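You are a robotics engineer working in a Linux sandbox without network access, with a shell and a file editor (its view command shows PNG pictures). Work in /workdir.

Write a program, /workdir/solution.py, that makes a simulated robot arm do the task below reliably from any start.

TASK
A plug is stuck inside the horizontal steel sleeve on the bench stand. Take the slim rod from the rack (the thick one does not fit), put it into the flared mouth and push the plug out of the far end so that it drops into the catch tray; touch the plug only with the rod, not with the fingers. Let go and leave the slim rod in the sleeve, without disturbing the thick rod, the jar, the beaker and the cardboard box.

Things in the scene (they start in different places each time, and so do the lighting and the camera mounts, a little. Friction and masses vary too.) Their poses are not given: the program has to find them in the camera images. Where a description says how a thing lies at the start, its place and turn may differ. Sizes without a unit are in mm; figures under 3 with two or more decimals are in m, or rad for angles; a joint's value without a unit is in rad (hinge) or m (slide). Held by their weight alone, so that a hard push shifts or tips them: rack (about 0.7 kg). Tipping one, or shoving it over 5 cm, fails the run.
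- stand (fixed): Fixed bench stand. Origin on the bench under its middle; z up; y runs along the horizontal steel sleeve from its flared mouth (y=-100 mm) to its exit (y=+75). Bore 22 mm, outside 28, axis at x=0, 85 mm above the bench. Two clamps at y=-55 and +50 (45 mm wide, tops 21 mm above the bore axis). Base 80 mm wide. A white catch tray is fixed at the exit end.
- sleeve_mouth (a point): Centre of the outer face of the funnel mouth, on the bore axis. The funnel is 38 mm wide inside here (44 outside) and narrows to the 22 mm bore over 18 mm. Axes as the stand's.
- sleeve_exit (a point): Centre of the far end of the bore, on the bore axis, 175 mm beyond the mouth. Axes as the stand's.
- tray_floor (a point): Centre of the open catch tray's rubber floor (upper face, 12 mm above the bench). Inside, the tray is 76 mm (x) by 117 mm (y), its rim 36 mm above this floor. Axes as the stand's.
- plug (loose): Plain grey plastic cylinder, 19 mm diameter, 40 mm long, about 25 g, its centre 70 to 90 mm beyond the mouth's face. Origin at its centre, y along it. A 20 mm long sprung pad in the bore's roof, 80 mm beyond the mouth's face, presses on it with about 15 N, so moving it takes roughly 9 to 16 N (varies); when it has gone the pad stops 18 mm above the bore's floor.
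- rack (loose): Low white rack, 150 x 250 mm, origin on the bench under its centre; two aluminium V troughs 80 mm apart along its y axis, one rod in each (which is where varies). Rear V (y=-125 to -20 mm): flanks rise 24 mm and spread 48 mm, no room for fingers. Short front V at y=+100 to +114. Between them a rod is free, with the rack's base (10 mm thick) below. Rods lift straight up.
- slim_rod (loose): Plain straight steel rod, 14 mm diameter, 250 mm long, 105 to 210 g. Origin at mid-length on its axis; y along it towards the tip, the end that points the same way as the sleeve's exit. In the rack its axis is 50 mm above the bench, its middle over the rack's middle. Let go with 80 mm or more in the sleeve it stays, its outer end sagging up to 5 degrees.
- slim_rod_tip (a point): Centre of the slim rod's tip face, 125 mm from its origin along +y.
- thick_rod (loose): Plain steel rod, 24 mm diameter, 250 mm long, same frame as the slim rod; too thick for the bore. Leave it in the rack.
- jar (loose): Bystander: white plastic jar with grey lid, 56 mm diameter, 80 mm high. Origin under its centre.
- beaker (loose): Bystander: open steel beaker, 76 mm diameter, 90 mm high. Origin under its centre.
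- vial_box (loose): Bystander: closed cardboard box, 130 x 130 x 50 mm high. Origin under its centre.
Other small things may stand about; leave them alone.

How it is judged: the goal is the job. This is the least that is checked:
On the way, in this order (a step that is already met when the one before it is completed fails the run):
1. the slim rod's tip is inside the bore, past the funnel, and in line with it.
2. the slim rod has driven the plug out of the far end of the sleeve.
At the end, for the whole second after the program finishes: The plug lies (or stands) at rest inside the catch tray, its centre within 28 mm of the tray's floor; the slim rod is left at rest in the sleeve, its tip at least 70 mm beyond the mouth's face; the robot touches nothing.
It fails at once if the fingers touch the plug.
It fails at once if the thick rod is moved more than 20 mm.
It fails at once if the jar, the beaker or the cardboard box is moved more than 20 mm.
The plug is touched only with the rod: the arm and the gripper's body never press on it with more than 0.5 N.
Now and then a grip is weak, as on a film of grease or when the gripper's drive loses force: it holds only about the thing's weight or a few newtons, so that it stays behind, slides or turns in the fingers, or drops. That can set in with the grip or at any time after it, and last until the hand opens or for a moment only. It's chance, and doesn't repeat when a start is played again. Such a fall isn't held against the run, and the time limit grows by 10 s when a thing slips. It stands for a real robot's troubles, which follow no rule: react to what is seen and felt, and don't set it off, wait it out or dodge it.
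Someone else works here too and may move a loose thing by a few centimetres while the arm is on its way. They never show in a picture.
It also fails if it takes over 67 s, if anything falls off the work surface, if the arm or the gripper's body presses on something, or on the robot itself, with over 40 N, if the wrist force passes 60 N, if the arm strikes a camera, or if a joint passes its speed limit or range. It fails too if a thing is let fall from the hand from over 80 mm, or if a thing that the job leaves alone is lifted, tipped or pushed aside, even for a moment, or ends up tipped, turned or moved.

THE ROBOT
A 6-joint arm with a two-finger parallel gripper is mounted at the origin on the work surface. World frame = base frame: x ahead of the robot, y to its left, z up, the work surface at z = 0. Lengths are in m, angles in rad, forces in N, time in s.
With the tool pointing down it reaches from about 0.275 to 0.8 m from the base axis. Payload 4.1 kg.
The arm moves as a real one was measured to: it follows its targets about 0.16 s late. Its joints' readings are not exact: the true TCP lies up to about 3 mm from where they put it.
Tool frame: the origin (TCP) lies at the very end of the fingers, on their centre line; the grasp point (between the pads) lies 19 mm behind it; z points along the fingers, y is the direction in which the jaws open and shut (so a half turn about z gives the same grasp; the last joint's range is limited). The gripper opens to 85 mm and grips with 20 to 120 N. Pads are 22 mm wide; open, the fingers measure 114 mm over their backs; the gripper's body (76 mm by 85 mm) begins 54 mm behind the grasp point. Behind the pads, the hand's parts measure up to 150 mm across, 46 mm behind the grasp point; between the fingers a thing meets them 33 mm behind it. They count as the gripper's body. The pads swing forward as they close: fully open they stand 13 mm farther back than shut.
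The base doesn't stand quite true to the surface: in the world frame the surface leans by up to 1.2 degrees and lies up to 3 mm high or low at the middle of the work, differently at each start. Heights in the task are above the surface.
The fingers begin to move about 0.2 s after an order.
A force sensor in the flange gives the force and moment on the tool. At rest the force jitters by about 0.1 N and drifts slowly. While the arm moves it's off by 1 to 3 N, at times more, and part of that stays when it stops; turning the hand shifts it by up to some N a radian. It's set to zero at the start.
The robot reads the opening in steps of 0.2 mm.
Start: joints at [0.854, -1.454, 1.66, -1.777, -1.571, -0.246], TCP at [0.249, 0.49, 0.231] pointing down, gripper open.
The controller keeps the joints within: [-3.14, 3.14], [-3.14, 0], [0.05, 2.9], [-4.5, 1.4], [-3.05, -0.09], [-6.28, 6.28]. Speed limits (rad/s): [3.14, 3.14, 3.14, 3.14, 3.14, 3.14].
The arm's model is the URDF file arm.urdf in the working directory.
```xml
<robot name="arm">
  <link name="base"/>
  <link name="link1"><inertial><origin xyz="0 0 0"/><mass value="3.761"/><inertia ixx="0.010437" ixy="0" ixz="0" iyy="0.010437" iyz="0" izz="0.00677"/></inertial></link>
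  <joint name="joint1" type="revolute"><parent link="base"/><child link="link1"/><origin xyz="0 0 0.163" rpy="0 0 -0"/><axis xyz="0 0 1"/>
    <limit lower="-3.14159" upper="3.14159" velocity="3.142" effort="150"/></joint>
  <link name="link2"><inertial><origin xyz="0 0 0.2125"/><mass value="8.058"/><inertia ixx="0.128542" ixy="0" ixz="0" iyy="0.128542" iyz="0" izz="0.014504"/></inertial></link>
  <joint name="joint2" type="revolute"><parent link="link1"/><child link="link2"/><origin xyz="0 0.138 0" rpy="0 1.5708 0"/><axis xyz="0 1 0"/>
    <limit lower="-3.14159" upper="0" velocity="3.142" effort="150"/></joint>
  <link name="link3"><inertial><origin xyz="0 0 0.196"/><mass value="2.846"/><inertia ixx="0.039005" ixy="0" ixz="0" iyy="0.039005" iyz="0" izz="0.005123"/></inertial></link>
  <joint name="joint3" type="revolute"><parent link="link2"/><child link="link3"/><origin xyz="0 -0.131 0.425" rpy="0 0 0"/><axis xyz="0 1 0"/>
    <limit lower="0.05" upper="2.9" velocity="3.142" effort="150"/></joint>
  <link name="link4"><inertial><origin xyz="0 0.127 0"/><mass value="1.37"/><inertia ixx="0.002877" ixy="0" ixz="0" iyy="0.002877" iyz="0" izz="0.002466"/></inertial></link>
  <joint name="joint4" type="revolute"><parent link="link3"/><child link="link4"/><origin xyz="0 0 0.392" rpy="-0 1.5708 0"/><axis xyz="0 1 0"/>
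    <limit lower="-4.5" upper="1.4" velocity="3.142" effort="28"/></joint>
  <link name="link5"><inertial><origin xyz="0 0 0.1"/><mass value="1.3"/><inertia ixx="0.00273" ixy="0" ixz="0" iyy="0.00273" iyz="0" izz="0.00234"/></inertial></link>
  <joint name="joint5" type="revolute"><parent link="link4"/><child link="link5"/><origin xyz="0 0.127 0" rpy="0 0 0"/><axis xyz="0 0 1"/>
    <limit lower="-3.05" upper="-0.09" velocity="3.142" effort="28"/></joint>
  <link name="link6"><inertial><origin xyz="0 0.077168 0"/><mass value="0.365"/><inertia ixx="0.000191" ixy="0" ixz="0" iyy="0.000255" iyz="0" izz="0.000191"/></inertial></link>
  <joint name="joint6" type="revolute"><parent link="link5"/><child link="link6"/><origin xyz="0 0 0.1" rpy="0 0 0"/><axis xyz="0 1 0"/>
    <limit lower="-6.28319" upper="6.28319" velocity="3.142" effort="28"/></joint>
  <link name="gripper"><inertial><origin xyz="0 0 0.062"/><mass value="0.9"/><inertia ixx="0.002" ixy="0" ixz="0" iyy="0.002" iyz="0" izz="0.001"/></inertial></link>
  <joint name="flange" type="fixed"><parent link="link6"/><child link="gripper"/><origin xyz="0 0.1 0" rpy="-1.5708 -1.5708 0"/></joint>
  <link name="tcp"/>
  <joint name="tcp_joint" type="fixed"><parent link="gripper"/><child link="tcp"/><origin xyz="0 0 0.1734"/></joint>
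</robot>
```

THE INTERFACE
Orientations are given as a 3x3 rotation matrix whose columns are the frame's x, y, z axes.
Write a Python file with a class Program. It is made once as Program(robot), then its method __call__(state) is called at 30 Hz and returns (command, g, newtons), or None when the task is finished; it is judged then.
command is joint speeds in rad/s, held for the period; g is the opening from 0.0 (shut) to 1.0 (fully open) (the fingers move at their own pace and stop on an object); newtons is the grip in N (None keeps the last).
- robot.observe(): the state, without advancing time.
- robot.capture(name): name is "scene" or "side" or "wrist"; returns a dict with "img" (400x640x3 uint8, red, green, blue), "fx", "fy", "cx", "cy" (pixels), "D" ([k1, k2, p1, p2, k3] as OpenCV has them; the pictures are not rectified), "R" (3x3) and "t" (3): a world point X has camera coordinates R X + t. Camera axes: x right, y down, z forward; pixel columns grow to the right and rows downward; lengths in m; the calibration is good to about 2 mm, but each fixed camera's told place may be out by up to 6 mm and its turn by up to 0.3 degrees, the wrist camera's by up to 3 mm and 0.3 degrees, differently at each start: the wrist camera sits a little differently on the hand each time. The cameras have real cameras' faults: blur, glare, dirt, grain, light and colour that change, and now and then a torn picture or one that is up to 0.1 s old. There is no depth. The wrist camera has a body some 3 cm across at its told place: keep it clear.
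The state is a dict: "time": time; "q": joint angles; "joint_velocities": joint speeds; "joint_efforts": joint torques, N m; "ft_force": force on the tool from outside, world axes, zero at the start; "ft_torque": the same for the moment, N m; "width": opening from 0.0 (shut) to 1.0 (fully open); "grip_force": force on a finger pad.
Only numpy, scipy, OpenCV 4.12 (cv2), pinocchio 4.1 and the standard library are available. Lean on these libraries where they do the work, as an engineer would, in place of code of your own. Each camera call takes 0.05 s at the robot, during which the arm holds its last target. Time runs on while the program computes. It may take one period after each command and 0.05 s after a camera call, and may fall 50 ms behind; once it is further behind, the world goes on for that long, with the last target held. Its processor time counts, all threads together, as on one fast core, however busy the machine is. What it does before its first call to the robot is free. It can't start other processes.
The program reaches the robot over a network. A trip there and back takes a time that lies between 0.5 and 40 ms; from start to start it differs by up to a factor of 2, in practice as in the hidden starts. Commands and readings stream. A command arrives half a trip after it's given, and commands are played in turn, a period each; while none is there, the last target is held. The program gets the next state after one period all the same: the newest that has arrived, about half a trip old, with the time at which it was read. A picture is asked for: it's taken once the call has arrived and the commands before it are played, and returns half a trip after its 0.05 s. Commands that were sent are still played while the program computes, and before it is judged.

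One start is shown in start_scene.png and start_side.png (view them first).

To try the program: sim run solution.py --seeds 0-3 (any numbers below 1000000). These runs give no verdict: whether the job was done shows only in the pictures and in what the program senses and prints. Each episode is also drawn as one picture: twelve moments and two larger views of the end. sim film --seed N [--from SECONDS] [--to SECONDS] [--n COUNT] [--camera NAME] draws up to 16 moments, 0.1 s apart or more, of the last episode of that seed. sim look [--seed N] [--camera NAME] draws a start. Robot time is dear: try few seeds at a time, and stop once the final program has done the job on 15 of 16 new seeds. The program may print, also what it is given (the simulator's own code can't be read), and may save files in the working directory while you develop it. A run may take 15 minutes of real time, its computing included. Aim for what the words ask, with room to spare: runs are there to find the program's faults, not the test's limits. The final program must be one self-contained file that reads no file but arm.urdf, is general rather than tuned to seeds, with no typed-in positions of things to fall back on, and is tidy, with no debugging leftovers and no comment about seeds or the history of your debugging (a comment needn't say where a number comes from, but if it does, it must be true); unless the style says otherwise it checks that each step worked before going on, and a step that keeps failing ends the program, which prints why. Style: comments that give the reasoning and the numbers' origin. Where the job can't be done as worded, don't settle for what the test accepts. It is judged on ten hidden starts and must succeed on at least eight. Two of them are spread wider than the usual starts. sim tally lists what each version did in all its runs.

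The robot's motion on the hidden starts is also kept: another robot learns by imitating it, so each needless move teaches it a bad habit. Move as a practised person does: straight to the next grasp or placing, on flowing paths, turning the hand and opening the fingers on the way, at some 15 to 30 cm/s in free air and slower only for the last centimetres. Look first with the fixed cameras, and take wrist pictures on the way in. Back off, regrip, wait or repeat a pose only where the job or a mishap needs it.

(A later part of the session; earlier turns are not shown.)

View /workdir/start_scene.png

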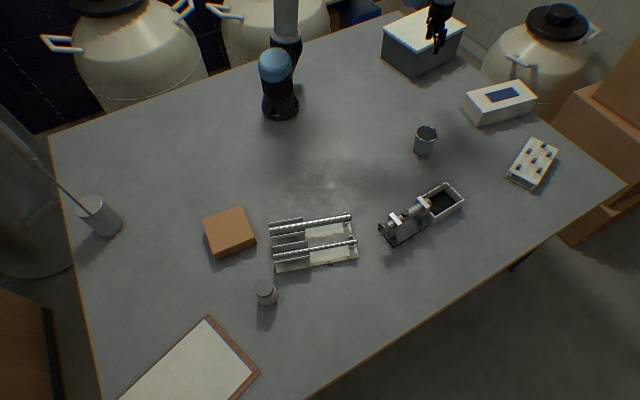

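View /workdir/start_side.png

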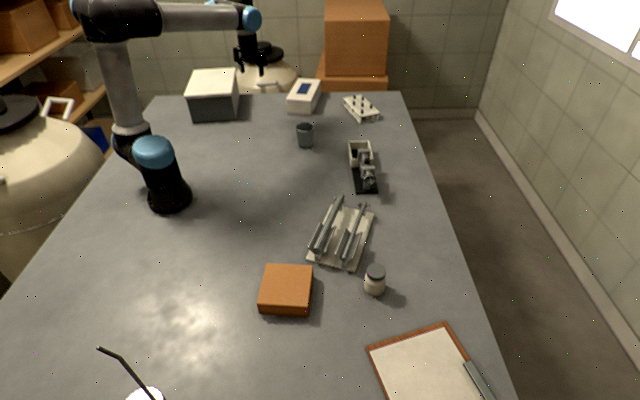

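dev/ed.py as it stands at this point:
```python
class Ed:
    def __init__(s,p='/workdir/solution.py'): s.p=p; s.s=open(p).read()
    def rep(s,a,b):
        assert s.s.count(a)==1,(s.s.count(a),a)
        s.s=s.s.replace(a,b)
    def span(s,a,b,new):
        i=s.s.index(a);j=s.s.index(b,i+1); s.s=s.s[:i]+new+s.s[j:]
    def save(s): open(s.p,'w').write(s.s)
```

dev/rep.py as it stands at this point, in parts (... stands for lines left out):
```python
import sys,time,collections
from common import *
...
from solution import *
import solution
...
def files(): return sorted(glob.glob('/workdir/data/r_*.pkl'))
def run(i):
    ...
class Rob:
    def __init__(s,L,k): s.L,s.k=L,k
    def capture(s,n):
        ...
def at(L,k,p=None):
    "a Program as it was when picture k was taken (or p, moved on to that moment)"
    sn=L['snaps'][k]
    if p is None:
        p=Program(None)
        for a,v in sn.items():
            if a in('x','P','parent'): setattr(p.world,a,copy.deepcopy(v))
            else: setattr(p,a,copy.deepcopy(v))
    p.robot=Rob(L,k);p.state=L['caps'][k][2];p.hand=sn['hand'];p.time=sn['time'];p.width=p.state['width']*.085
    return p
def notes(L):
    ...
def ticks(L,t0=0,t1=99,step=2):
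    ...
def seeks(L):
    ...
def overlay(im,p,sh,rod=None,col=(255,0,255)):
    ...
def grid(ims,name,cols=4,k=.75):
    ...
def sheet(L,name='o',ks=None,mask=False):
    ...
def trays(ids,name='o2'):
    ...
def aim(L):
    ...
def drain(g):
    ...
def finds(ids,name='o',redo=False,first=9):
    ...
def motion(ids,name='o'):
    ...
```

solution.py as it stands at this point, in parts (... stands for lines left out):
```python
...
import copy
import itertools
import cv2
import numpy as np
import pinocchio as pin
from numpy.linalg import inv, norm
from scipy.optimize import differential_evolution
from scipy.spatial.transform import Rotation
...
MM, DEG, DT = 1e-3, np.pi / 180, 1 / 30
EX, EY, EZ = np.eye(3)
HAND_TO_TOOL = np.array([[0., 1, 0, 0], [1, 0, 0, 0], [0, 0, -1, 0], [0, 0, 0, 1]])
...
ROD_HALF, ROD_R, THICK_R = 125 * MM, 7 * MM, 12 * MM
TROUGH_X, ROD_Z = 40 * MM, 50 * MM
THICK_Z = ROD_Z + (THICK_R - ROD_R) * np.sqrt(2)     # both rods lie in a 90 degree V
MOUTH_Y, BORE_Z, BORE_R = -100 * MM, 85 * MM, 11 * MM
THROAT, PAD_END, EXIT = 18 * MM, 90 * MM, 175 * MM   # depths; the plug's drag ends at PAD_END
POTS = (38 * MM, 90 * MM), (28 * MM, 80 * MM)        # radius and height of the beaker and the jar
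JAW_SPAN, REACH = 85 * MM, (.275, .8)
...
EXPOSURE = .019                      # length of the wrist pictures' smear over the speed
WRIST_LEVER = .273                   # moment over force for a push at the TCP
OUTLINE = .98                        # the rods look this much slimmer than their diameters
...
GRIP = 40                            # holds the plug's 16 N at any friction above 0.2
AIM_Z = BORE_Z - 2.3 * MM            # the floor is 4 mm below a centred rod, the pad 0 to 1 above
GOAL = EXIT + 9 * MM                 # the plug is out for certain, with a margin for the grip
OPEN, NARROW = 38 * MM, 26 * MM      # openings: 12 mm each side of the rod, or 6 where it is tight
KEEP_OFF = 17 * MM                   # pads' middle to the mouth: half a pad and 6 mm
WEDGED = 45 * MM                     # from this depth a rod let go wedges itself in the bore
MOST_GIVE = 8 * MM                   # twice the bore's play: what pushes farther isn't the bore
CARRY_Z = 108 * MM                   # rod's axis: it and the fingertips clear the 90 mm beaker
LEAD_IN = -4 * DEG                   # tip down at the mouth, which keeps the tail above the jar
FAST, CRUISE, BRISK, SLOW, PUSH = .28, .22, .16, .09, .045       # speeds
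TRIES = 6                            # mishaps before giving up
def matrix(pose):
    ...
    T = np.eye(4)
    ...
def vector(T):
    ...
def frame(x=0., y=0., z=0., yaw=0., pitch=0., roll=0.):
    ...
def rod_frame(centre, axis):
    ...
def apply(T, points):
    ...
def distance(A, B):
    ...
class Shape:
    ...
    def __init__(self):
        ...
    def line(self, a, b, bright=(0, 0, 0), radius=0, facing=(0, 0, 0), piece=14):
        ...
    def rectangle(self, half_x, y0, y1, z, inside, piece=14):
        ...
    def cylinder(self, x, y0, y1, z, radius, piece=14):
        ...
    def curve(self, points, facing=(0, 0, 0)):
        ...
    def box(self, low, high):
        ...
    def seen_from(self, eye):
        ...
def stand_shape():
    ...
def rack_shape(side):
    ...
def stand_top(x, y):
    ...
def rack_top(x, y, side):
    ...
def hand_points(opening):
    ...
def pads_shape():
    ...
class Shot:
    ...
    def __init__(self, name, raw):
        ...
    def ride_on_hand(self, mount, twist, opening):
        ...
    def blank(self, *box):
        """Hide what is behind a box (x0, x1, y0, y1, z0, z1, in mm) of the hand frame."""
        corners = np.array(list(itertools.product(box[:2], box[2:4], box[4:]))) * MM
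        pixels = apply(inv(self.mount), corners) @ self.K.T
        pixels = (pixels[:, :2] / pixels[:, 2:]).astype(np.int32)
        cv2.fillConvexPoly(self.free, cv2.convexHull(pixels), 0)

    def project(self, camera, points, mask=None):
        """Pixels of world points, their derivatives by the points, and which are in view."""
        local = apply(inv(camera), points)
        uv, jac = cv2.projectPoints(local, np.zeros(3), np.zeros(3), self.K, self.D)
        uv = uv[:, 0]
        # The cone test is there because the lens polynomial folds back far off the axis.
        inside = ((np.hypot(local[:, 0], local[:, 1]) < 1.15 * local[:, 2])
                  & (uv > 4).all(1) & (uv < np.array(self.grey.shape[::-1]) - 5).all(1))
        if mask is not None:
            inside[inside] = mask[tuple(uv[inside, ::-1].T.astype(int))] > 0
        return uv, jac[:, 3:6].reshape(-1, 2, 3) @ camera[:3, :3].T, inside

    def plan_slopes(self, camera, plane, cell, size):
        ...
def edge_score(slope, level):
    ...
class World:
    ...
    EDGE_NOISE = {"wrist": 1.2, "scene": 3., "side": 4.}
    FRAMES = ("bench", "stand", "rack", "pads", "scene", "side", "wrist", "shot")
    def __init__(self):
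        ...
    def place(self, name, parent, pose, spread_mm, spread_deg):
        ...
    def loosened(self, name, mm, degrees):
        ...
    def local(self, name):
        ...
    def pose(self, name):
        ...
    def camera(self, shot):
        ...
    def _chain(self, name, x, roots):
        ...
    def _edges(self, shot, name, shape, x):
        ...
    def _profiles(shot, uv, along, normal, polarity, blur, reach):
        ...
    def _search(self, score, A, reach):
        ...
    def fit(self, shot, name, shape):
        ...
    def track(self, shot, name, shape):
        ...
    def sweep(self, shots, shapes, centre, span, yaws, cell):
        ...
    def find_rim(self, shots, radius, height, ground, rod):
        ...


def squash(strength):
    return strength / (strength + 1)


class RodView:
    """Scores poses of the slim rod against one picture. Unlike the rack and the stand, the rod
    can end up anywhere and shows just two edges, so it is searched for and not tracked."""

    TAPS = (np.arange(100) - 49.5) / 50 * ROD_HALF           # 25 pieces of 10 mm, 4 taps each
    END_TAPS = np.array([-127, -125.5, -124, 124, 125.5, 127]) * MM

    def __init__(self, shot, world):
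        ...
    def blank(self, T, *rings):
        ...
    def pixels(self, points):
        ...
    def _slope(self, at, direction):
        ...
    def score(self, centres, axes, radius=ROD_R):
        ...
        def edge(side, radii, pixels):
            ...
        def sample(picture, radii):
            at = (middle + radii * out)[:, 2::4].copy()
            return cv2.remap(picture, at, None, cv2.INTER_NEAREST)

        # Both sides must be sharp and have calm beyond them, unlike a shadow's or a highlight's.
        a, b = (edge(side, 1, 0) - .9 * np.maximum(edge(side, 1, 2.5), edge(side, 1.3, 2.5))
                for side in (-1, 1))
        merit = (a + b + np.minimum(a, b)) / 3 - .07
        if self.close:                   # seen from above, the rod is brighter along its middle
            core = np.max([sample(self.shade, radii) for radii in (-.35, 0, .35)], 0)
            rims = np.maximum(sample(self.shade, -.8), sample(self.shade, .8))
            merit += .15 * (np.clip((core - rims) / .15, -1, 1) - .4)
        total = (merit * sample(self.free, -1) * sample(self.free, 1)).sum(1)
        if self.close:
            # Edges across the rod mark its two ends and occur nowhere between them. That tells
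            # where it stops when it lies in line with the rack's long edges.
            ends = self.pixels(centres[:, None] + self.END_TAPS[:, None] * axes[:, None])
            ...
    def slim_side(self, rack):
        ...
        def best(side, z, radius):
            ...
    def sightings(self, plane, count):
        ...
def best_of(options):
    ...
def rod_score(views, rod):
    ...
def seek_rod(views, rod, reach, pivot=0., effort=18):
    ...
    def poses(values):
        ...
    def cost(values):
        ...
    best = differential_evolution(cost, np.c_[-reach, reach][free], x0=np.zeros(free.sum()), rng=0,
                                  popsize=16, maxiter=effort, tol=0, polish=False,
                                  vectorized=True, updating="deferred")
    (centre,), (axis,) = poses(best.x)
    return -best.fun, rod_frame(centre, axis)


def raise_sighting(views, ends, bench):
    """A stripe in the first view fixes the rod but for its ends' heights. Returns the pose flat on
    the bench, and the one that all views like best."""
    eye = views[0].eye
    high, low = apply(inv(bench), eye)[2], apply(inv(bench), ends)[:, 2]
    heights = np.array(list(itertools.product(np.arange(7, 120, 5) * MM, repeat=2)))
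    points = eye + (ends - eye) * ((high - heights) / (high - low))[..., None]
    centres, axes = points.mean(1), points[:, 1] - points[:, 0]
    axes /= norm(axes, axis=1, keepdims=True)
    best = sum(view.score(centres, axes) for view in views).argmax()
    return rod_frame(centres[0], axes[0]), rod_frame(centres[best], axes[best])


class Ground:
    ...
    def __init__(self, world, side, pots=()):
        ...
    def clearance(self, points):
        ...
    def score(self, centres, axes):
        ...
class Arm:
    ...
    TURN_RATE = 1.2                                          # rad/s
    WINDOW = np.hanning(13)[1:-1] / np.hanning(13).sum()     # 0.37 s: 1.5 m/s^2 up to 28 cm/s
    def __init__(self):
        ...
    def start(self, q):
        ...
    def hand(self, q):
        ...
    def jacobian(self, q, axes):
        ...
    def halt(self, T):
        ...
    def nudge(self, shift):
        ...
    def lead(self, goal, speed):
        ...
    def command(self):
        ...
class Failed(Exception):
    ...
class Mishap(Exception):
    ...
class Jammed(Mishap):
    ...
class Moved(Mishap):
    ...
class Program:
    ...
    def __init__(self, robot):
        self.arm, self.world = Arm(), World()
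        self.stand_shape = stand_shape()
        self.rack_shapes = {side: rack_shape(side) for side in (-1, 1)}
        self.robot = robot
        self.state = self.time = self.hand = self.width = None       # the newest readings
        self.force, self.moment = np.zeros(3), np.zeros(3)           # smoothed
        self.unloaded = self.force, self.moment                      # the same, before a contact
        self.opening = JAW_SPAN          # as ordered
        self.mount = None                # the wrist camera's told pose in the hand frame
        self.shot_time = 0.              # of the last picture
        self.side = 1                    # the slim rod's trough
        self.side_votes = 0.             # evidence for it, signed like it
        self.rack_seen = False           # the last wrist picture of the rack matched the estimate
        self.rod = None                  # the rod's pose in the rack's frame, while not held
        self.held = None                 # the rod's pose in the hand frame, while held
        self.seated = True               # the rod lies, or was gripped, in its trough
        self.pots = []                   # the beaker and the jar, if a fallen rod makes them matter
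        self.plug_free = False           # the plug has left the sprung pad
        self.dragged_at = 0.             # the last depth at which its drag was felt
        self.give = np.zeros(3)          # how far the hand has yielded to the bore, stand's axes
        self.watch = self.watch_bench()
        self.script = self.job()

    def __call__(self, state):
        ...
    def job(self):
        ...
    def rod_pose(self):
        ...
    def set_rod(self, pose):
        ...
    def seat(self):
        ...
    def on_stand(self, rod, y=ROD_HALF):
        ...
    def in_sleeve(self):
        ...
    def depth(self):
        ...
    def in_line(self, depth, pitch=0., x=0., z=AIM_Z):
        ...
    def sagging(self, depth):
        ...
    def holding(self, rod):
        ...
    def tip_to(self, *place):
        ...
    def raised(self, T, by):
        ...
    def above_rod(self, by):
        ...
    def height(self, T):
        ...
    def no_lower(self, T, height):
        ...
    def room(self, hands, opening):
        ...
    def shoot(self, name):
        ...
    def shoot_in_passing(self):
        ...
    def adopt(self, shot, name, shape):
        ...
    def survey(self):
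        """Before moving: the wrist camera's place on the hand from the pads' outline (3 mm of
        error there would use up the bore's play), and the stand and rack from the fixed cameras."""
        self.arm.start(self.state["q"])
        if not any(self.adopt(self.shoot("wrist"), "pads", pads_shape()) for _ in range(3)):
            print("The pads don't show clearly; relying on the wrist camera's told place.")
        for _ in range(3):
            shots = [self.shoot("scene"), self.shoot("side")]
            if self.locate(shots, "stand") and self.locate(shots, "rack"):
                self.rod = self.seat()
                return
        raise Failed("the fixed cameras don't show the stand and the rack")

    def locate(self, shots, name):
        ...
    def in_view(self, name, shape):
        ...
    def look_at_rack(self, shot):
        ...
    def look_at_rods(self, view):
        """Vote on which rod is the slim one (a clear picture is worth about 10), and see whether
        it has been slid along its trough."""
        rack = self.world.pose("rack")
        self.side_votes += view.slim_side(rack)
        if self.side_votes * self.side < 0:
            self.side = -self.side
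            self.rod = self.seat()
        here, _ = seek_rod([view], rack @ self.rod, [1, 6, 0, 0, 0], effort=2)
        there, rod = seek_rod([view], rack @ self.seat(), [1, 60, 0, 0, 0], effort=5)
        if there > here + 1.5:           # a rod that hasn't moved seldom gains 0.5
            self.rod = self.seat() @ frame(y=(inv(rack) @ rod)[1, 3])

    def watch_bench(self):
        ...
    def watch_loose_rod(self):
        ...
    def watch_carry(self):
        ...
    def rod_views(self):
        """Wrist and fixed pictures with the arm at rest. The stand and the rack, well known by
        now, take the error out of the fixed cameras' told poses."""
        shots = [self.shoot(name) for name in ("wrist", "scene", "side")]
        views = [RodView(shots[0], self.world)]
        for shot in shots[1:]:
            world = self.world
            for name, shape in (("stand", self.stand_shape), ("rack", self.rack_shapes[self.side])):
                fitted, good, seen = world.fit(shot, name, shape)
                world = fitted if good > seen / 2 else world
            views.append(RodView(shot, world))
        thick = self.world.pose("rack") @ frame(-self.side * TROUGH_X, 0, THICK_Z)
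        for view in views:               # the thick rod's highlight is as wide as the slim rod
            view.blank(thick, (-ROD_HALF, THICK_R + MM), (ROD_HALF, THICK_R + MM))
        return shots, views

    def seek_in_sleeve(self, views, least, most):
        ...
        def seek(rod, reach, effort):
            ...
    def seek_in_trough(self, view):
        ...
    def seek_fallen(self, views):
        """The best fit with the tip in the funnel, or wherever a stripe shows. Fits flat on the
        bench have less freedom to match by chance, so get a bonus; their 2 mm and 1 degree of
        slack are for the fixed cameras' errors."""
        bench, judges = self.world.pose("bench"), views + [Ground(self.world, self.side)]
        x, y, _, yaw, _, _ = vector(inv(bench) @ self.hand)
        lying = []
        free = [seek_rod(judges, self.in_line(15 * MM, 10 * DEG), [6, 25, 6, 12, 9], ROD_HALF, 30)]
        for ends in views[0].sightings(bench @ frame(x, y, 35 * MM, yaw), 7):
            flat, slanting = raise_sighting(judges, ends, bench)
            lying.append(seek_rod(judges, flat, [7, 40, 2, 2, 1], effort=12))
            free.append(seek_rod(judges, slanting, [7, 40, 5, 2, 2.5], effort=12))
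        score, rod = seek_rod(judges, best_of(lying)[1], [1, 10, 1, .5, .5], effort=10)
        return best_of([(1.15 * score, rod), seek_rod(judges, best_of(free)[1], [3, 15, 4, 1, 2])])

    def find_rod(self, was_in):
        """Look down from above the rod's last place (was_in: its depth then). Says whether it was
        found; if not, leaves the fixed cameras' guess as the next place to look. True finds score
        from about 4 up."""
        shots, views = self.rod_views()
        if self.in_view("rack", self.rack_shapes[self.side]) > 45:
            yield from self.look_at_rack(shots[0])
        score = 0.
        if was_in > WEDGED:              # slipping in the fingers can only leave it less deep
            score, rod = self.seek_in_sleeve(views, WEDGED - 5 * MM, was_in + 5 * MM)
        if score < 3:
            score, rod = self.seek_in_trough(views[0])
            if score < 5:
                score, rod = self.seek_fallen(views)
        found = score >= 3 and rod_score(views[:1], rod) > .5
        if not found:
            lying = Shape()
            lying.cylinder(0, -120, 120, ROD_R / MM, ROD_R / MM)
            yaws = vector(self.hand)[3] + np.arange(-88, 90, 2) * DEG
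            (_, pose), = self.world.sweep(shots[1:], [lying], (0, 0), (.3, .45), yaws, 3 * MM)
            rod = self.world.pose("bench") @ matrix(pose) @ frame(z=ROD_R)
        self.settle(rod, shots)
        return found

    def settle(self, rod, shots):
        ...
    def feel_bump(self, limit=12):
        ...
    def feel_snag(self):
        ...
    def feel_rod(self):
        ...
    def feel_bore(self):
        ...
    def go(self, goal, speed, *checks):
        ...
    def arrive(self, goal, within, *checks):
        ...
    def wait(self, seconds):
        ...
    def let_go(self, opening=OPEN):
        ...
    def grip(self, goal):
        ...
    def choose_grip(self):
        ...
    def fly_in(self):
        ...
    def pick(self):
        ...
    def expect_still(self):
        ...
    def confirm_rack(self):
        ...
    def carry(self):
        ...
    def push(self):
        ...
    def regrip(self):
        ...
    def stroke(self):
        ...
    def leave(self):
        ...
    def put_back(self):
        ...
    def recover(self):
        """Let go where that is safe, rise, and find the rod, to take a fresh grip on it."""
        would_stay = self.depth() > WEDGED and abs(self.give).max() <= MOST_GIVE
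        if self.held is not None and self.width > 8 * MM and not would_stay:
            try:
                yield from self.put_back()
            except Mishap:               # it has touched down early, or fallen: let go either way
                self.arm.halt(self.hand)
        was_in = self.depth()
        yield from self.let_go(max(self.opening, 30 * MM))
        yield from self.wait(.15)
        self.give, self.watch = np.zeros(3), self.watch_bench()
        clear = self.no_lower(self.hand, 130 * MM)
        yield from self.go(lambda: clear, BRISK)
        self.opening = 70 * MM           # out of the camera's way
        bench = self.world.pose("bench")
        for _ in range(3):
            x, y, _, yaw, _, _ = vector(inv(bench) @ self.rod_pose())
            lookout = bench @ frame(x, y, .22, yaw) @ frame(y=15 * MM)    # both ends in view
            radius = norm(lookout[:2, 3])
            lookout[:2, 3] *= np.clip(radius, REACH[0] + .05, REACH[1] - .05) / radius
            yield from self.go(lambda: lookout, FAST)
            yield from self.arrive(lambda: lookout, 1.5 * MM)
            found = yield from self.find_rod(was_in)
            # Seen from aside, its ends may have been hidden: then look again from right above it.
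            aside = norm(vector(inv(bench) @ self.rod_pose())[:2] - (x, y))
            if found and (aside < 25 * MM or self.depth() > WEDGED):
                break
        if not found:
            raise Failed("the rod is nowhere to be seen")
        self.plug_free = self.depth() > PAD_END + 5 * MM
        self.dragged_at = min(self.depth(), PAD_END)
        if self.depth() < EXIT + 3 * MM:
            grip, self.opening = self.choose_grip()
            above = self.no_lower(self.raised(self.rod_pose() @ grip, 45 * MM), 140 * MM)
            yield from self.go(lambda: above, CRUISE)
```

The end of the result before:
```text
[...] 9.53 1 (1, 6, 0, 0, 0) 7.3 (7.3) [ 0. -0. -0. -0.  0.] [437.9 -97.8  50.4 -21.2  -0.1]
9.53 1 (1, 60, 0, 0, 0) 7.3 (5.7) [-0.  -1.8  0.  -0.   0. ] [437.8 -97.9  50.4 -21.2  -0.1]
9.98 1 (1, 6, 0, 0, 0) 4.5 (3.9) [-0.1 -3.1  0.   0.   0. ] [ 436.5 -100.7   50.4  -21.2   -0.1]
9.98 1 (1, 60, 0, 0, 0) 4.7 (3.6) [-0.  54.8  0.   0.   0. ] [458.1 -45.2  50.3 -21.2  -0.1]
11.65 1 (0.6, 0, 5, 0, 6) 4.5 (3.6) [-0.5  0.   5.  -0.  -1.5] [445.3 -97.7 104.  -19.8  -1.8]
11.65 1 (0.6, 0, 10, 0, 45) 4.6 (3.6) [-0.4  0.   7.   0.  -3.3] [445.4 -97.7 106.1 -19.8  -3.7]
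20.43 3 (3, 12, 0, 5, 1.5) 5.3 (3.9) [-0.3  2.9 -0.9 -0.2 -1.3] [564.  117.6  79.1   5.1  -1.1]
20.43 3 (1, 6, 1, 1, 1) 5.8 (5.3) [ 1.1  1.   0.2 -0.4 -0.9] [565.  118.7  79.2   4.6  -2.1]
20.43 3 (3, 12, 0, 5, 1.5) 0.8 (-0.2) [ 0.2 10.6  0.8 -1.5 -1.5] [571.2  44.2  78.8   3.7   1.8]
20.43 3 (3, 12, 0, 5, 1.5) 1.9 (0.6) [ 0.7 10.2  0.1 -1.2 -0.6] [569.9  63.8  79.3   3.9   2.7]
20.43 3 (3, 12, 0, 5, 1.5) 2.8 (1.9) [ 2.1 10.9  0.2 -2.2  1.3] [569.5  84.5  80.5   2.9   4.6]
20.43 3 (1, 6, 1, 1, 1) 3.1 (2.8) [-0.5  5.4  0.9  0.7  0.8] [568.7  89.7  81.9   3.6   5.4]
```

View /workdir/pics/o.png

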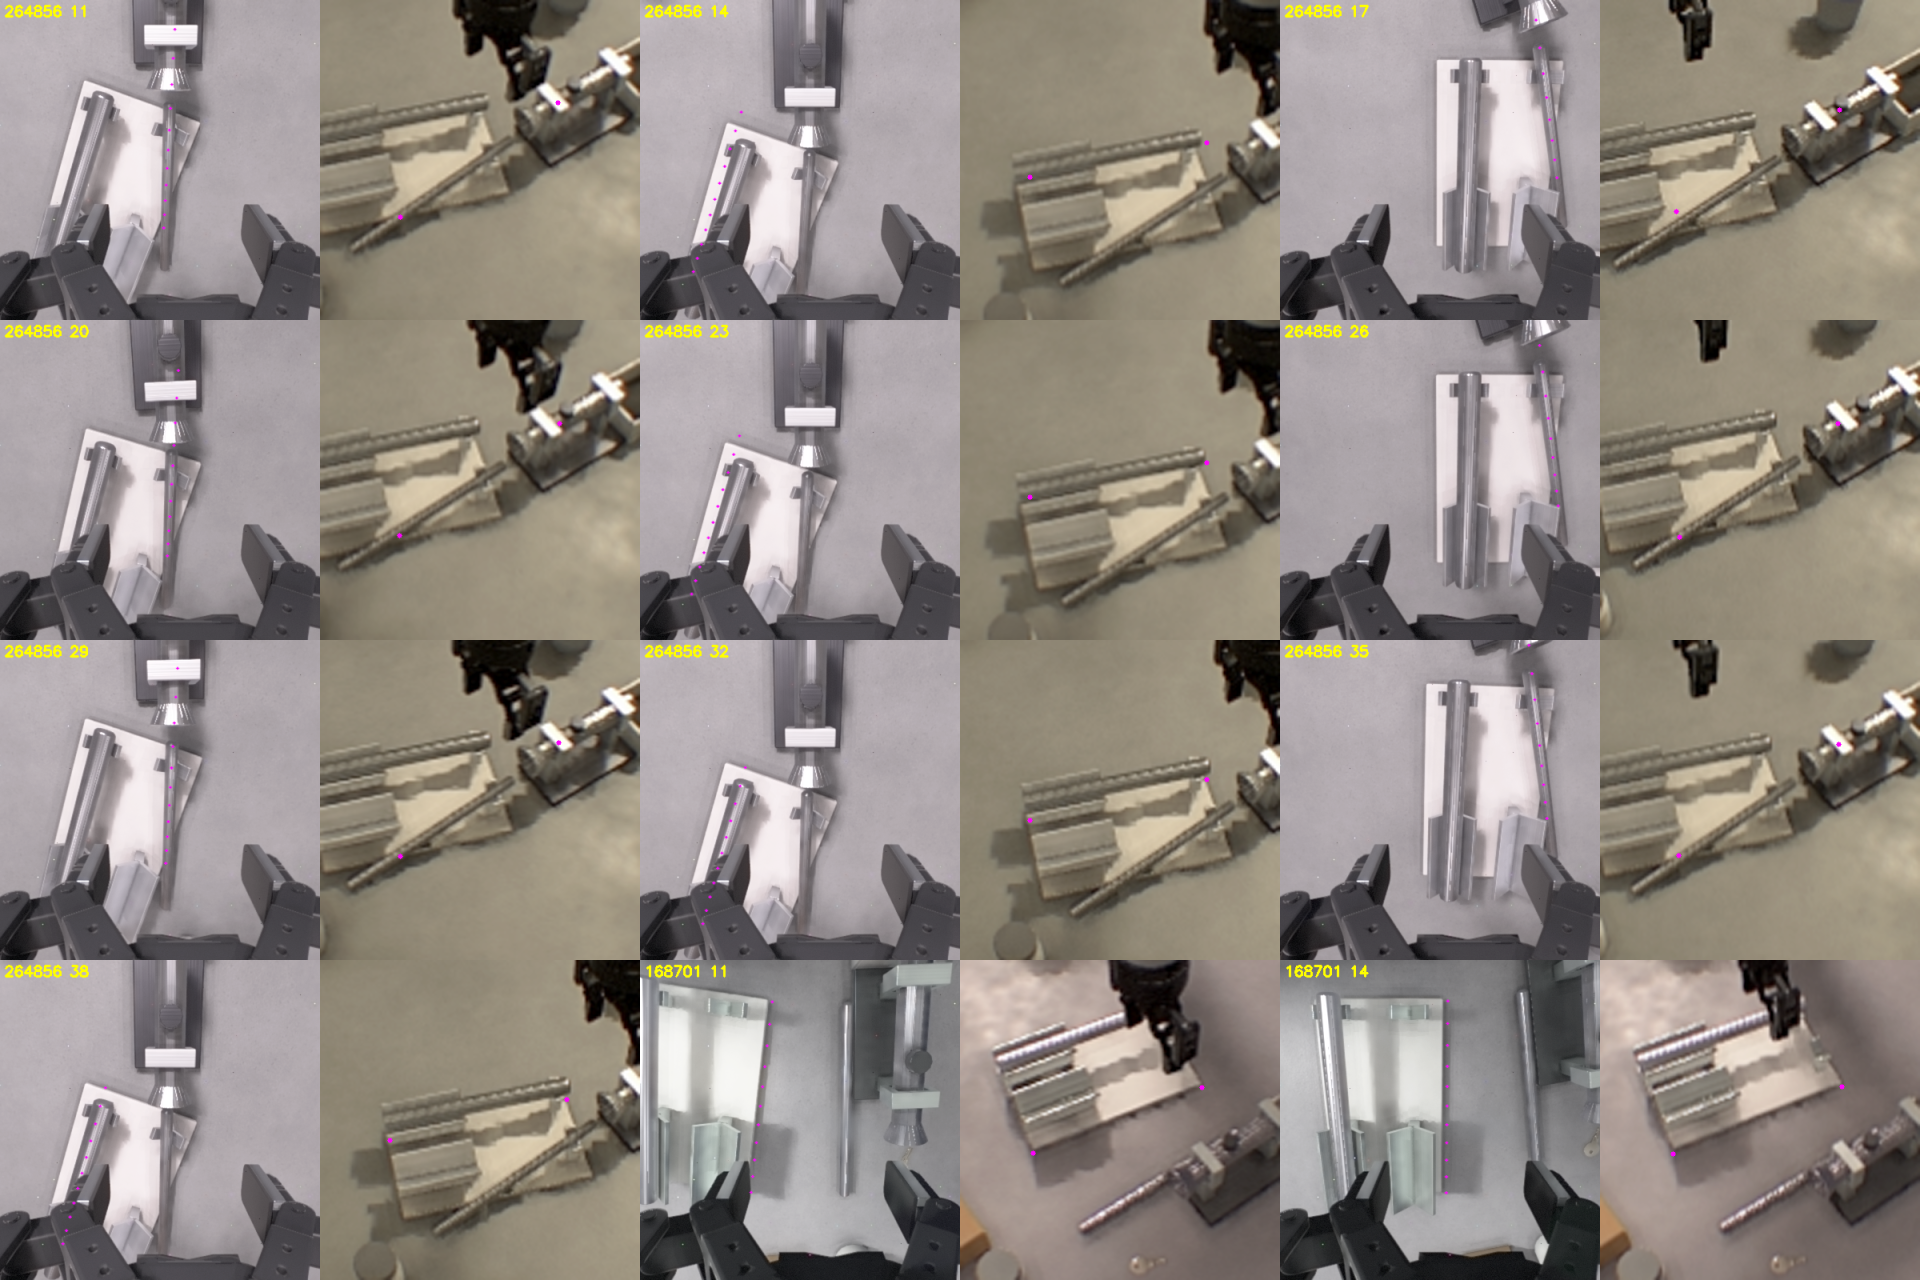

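```bash
cd /workdir/dev; cat > t26.py <<'E'
from rep import *
ims=[]
for i in '264856 168701 908358 019088 635686 237144 161391 737417'.split():
    L=run(i);k=[s['n'] for n,s in L['marks'] if n=='find_rod'][0]
    for j in(1,2):
        p=at(L,k);a,b=Shot('s',L['caps'][j][1]),Shot('s',L['caps'][k+j][1])
        d=np.log(b.grey+15)-np.log(a.grey+15)
        d-=np.median(d,axis=1,keepdims=True)
        c=b.project(b.pose,np.array([[.57,-.03,.03]]))[0][0]
        f=lambda im:cv2.resize(cv2.getRectSubPix(im,(240,200),tuple(c)),None,fx=2,fy=2)
        ims.append(cv2.cvtColor((128+f(d)*250).clip(0,255).astype('uint8'),cv2.COLOR_GRAY2RGB))
grid(ims,'o',4,1)
E
python3 t26.py
```

View /workdir/pics/o.png

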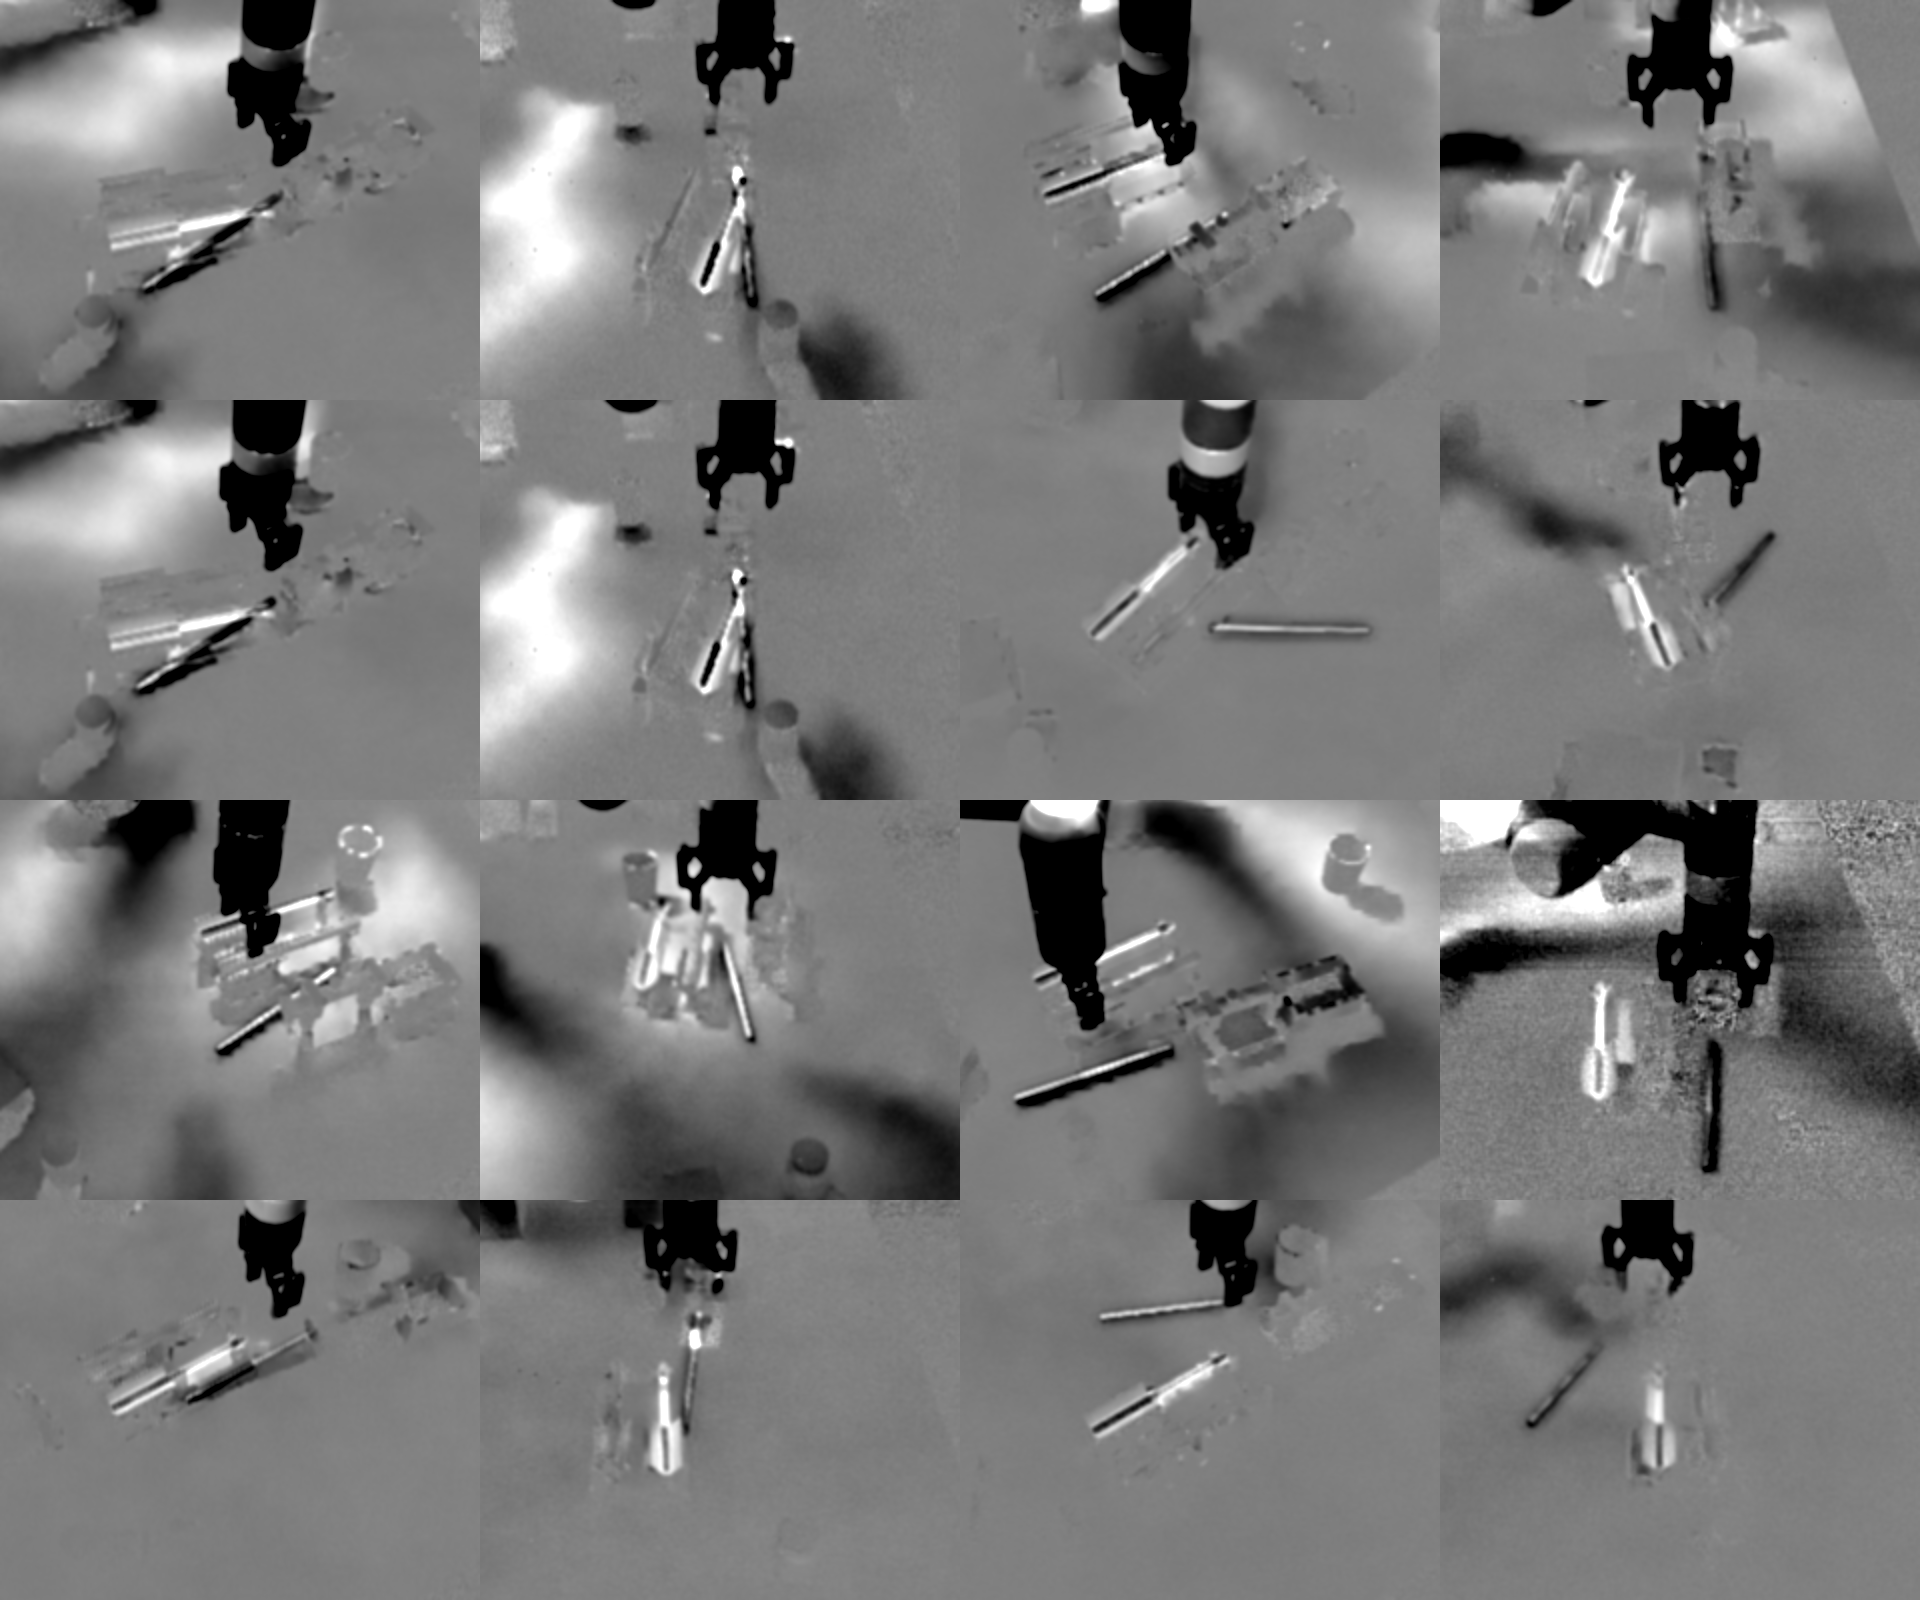

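```bash
cd /workdir/dev; cp ../solution.py before_diff.txt; export OMP_NUM_THREADS=1 OPENBLAS_NUM_THREADS=1; cat > e.py <<'E'
from ed import *
e=Ed()
e.rep('''    def project(self, camera, points, mask=None):''','''    def subtract(self, earlier):
        """Keep only what has changed since an earlier picture of the same fixed camera, around a
        level of 128. A median over 21 pixels takes out the light's changes and soft shadows."""
        ratio = np.clip(128 * (self.grey + 15) / (earlier.grey + 15), 1, 255)
        self.grey = 128 * ratio / cv2.medianBlur(np.uint8(ratio), 21)

    def project(self, camera, points, mask=None):''')
e.rep('''    """Scores poses of the slim rod against one picture. Unlike the rack and the stand, the rod
    can end up anywhere and shows just two edges, so it is searched for and not tracked."""''',
'''    """Scores poses of the slim rod against a wrist picture, or a fixed camera's subtracted one.
    Unlike the rack and the stand, the rod can end up anywhere and shows just two edges, so it is
    searched for and not tracked."""''')
e.rep('''            merit += .15 * (np.clip((core - rims) / .15, -1, 1) - .4)
''','''            merit += .15 * (np.clip((core - rims) / .15, -1, 1) - .4)
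        else:                            # where it lies, the brightness has changed by over 6 %
            change = np.mean([abs(sample(self.shade, radii) - np.log(128 + 15))
                              for radii in (-.6, 0, .6)], 0)
            merit += .6 * (squash(change / .06) - .5)
''')
e.rep('''                world = fitted if good > seen / 2 else world
            views.append(RodView(shot, world))
''','''                world = fitted if good > seen / 2 else world
            shot.subtract(self.first_shots[shot.name])
            views.append(RodView(shot, world))
            views[-1].blank(self.first_seat, (-ROD_HALF, 2 * ROD_R), (ROD_HALF, 2 * ROD_R))
''')
e.rep("self.first_seat,","self.first_rack @ self.seat(),")
e.rep('''        for view in views:               # the thick rod's highlight is as wide as the slim rod
            view.blank(thick, (-ROD_HALF, THICK_R + MM), (ROD_HALF, THICK_R + MM))
''','''        # The thick rod's highlight is as wide as the slim rod.
        views[0].blank(thick, (-ROD_HALF, THICK_R + MM), (ROD_HALF, THICK_R + MM))
''')
e.rep('''                self.rod = self.seat()
                return
''','''                self.first_shots = {shot.name: shot for shot in shots}
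                self.first_rack, self.rod = self.world.pose("rack"), self.seat()
                return
''')
e.rep('''        self.side = 1                    # the slim''','''        self.first_shots = {}            # the fixed cameras' pictures of the start
        self.first_rack = None           # the rack's pose in them
        self.side = 1                    # the slim''')
e.rep('''def raise_sighting(views, ends, bench):
    """A stripe in the first view fixes the rod but for its ends' heights. Returns the pose flat on
    the bench, and the one that all views like best."""
    eye = views[0].eye
''','''def raise_sighting(views, ends, eye, bench):
    """A stripe seen from one eye fixes the rod but for its ends' heights. Returns the pose flat on
    the bench, and the one that all views like best."""
''')
e.rep('''        for ends in views[0].sightings(bench @ frame(x, y, 35 * MM, yaw), 7):
            flat, slanting = raise_sighting(judges, ends, bench)
            lying.append(seek_rod(judges, flat, [7, 40, 2, 2, 1], effort=12))
            free.append(seek_rod(judges, slanting, [7, 40, 5, 2, 2.5], effort=12))
''','''        for view, count in zip(views, (4, 3)):
            for ends in view.sightings(bench @ frame(x, y, 35 * MM, yaw), count):
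                flat, slanting = raise_sighting(judges, ends, view.eye, bench)
                lying.append(seek_rod(judges, flat, [7, 40, 2, 2, 1], effort=12))
                free.append(seek_rod(judges, slanting, [7, 40, 5, 2, 2.5], effort=12))
''')
e.span('''        if not found:
            lying = Shape()''','''        self.settle(rod, shots)''','')
e.save()
r=Ed('/workdir/dev/rep.py')
r.rep("    p.robot=Rob(L,k);","    p.first_shots={n:Shot(n,c) for n,c,_ in L['caps'][:5][::-1] if n!='wrist'}\n    s0=[s for s in L['snaps'] if 'rack' in s['parent']][0];w=World();w.x=s0['x'];w.parent=s0['parent'];p.first_rack=w.pose('rack')\n    p.robot=Rob(L,k);")
r.save()
E
python3 e.py; cat > t27.py <<'E'
from rep import *
from multiprocessing import Pool
def one(a):
    i,k=a;L=run(i);p=at(L,k);was=p.depth();shots,views=p.rod_views();o='%s %2d was %3.0f'%(L['name'],k,was*1e3)
    def d(r):
        p.set_rod(r[1]);return '%5.1f %s d%.0f %s'%(r[0],np.array([rod_score([v],r[1]) for v in views]),p.depth()*1e3,(vector(r[1])*U)[:5].round().astype(int))
    o+=' | trough %.1f'%p.seek_in_trough(views[0])[0]
    if was>WEDGED: o+=' | SLEEVE '+d(p.seek_in_sleeve(views,WEDGED-5*MM,was+5*MM))
    return o+' | FALLEN '+d(p.seek_fallen(views))
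J=[]
for i in range(len(files())):
    L=run(i);ks=[s['n'] for n,s in L['marks'] if n=='find_rod'];J+=[(i,k) for k in ks[:4 if L['name'] in '264856' else 2]]
for o in Pool(8).imap(one,J): print(o)
E
nproc; python3 t27.py
```

```text
1
153557 12 was   0 | trough 10.3 | FALLEN  10.1 [10.1  0.   0. ] d0 [527 -41  51  12   0]
153557 20 was   0 | trough 8.0 | FALLEN   8.0 [8.2 0.  0. ] d0 [528 -42  50  13   1]
098629 13 was  12 | trough -0.8 | FALLEN  25.1 [ 6.2 10.8  4.9] d0 [612 -48   3  -4   1]
237144 12 was   6 | trough -0.9 | FALLEN  21.7 [9.4 8.3 1.9] d0 [ 601 -230    8   -8    0]
237144 19 was   0 | trough 9.2 | FALLEN   9.3 [9.5 0.  0. ] d0 [ 443 -123   53    1    0]
876393 13 was  70 | trough -3.1 | SLEEVE  12.8 [1.2 4.9 6.6] d62 [587 -29  58  -4  16] | FALLEN  12.5 [1.7 4.3 6.6] d30 [585 -61  50  -4  15]
305052 13 was   0 | trough 1.8 | FALLEN  19.2 [-2.8  8.  11.7] d0 [ 619 -164    4   -8    0]
635686 12 was   0 | trough -1.2 | FALLEN  19.9 [5.1 4.3 8.2] d0 [598  16   7   8   0]
983776 10 was   0 | trough -1.3 | FALLEN  19.8 [ 3.6  3.1 10.6] d0 [631 -59   2  -7   0]
644844 12 was   0 | trough 2.9 | FALLEN   3.9 [4. 0. 0.] d0 [554 -99  53 -22  -1]
161391 12 was  57 | trough -2.4 | SLEEVE   9.8 [4.2 3.  2.7] d52 [530  52  56  -6  15] | FALLEN  14.7 [6.2 3.9 5.2] d12 [526  14  49  -5  18]
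916557 10 was   0 | trough 7.8 | FALLEN  13.3 [7.6 3.2 2.5] d0 [ 498 -147   49   12    1]
506873 12 was   0 | trough 0.4 | FALLEN  25.3 [ 5.   5.4 12.1] d0 [ 874 -141    8   18   -1]
737417 12 was  55 | trough -0.3 | SLEEVE  -6.6 [-3.2 -2.  -1.4] d56 [529  54  59  -3  15] | FALLEN  20.6 [7.2 6.4 5.5] d0 [380  43   6 -24   0]
286651 14 was   0 | trough 9.1 | FALLEN   8.7 [8.8 0.  0. ] d0 [553 -50  51  13   0]
984398  9 was   0 | trough 8.3 | FALLEN   4.8 [6.7 0.  0. ] d0 [489 -75  41  17 -15]
984398 21 was 104 | trough 1.7 | SLEEVE   3.7 [-2.3  5.8  0.2] d33 [ 695 -211   45    4   19] | FALLEN  20.0 [ 3.9 12.3  1.3] d0 [ 692 -268    7    7    0]
752594 14 was   0 | trough 11.0 | FALLEN  10.8 [11.  0.  0.] d0 [ 426 -148   50  -39   -1]
752594 22 was   0 | trough 11.2 | FALLEN   8.6 [8.7 0.  0. ] d0 [ 426 -146   52  -41   -1]
908358 11 was  39 | trough -2.9 | FALLEN   5.4 [ 1.5  4.2 -0. ] d0 [ 604 -115   29    0   11]
908358 14 was   0 | trough -2.6 | FALLEN   6.9 [2.5 3.3 1.3] d0 [ 607 -131   27    2   10]
019088 11 was   0 | trough -0.7 | FALLEN  16.9 [5.8 7.  4.3] d0 [685  72   9 -32  -3]
019088 17 was   0 | trough -0.4 | FALLEN  17.4 [6.2 7.2 4.3] d0 [685  72   9 -32  -3]
239957 12 was   4 | trough -1.9 | FALLEN  27.4 [8.8 9.6 6.1] d0 [ 631 -110    6   -3    0]
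836846 13 was   0 | trough -1.1 | FALLEN  24.1 [9.  7.6 4.4] d0 [662 -85   4   7   0]
836846 16 was   0 | trough -1.0 | FALLEN  24.3 [9.6 7.5 4.1] d0 [662 -84   4   7   0]
319839 13 was 104 | trough -2.3 | SLEEVE  26.2 [11.   7.6  7.6] d63 [599 -99  64  -9  10] | FALLEN  19.6 [10.8  6.7  6.2] d50 [ 597 -110   61   -9   14]
319839 20 was 104 | trough -2.0 | SLEEVE  22.1 [9.7 6.1 6.3] d105 [605 -59  76  -9   3] | FALLEN  19.9 [10.4  6.2  6.3] d105 [604 -59  77  -8   3]
323263 13 was 104 | trough 0.1 | SLEEVE  18.3 [6.5 8.4 3.4] d63 [ 664 -186   67   -3   11] | FALLEN  15.5 [6.4 8.6 3.5] d64 [ 664 -185   68   -3   11]
620208 15 was   0 | trough 11.4 | FALLEN  11.2 [10.7  0.6  0. ] d0 [ 526 -125   49    7   -1]
454589 13 was   0 | trough 7.0 | FALLEN   7.0 [7. 0. 0.] d0 [ 437 -100   50  -21    0]
454589 16 was   0 | trough 6.4 | FALLEN   6.5 [6.7 0.  0. ] d0 [438 -99  51 -21  -1]
264856 11 was  48 | trough -2.6 | SLEEVE   4.8 [0.5 3.1 1.2] d58 [604 -31  49   1  18] | FALLEN   6.8 [2.1 3.8 1.2] d0 [ 606 -111   28    1   11]
264856 14 was 104 | trough -2.5 | SLEEVE   1.7 [-3.6  1.9  3.4] d44 [609 -45  44   5  18] | FALLEN   5.6 [0.1 4.1 4.4] d0 [ 614 -114   45    0    7]
264856 17 was   0 | trough -1.2 | FALLEN   5.5 [2.4 2.1 2.9] d0 [ 611 -116   14    0    5]
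264856 20 was  79 | trough -3.4 | SLEEVE   5.2 [1.5 2.4 1.3] d57 [601 -32  47   0  19] | FALLEN   3.6 [-1.2  3.   2. ] d1 [600 -91  35  -1  14]
168701 11 was   0 | trough -1.3 | FALLEN  13.3 [6.9 4.4 0.4] d0 [ 605 -123    5    1   -1]
168701 14 was   0 | trough -3.5 | FALLEN   8.2 [ 3.8  4.3 -0.8] d0 [ 605 -125    5    1   -1]
```

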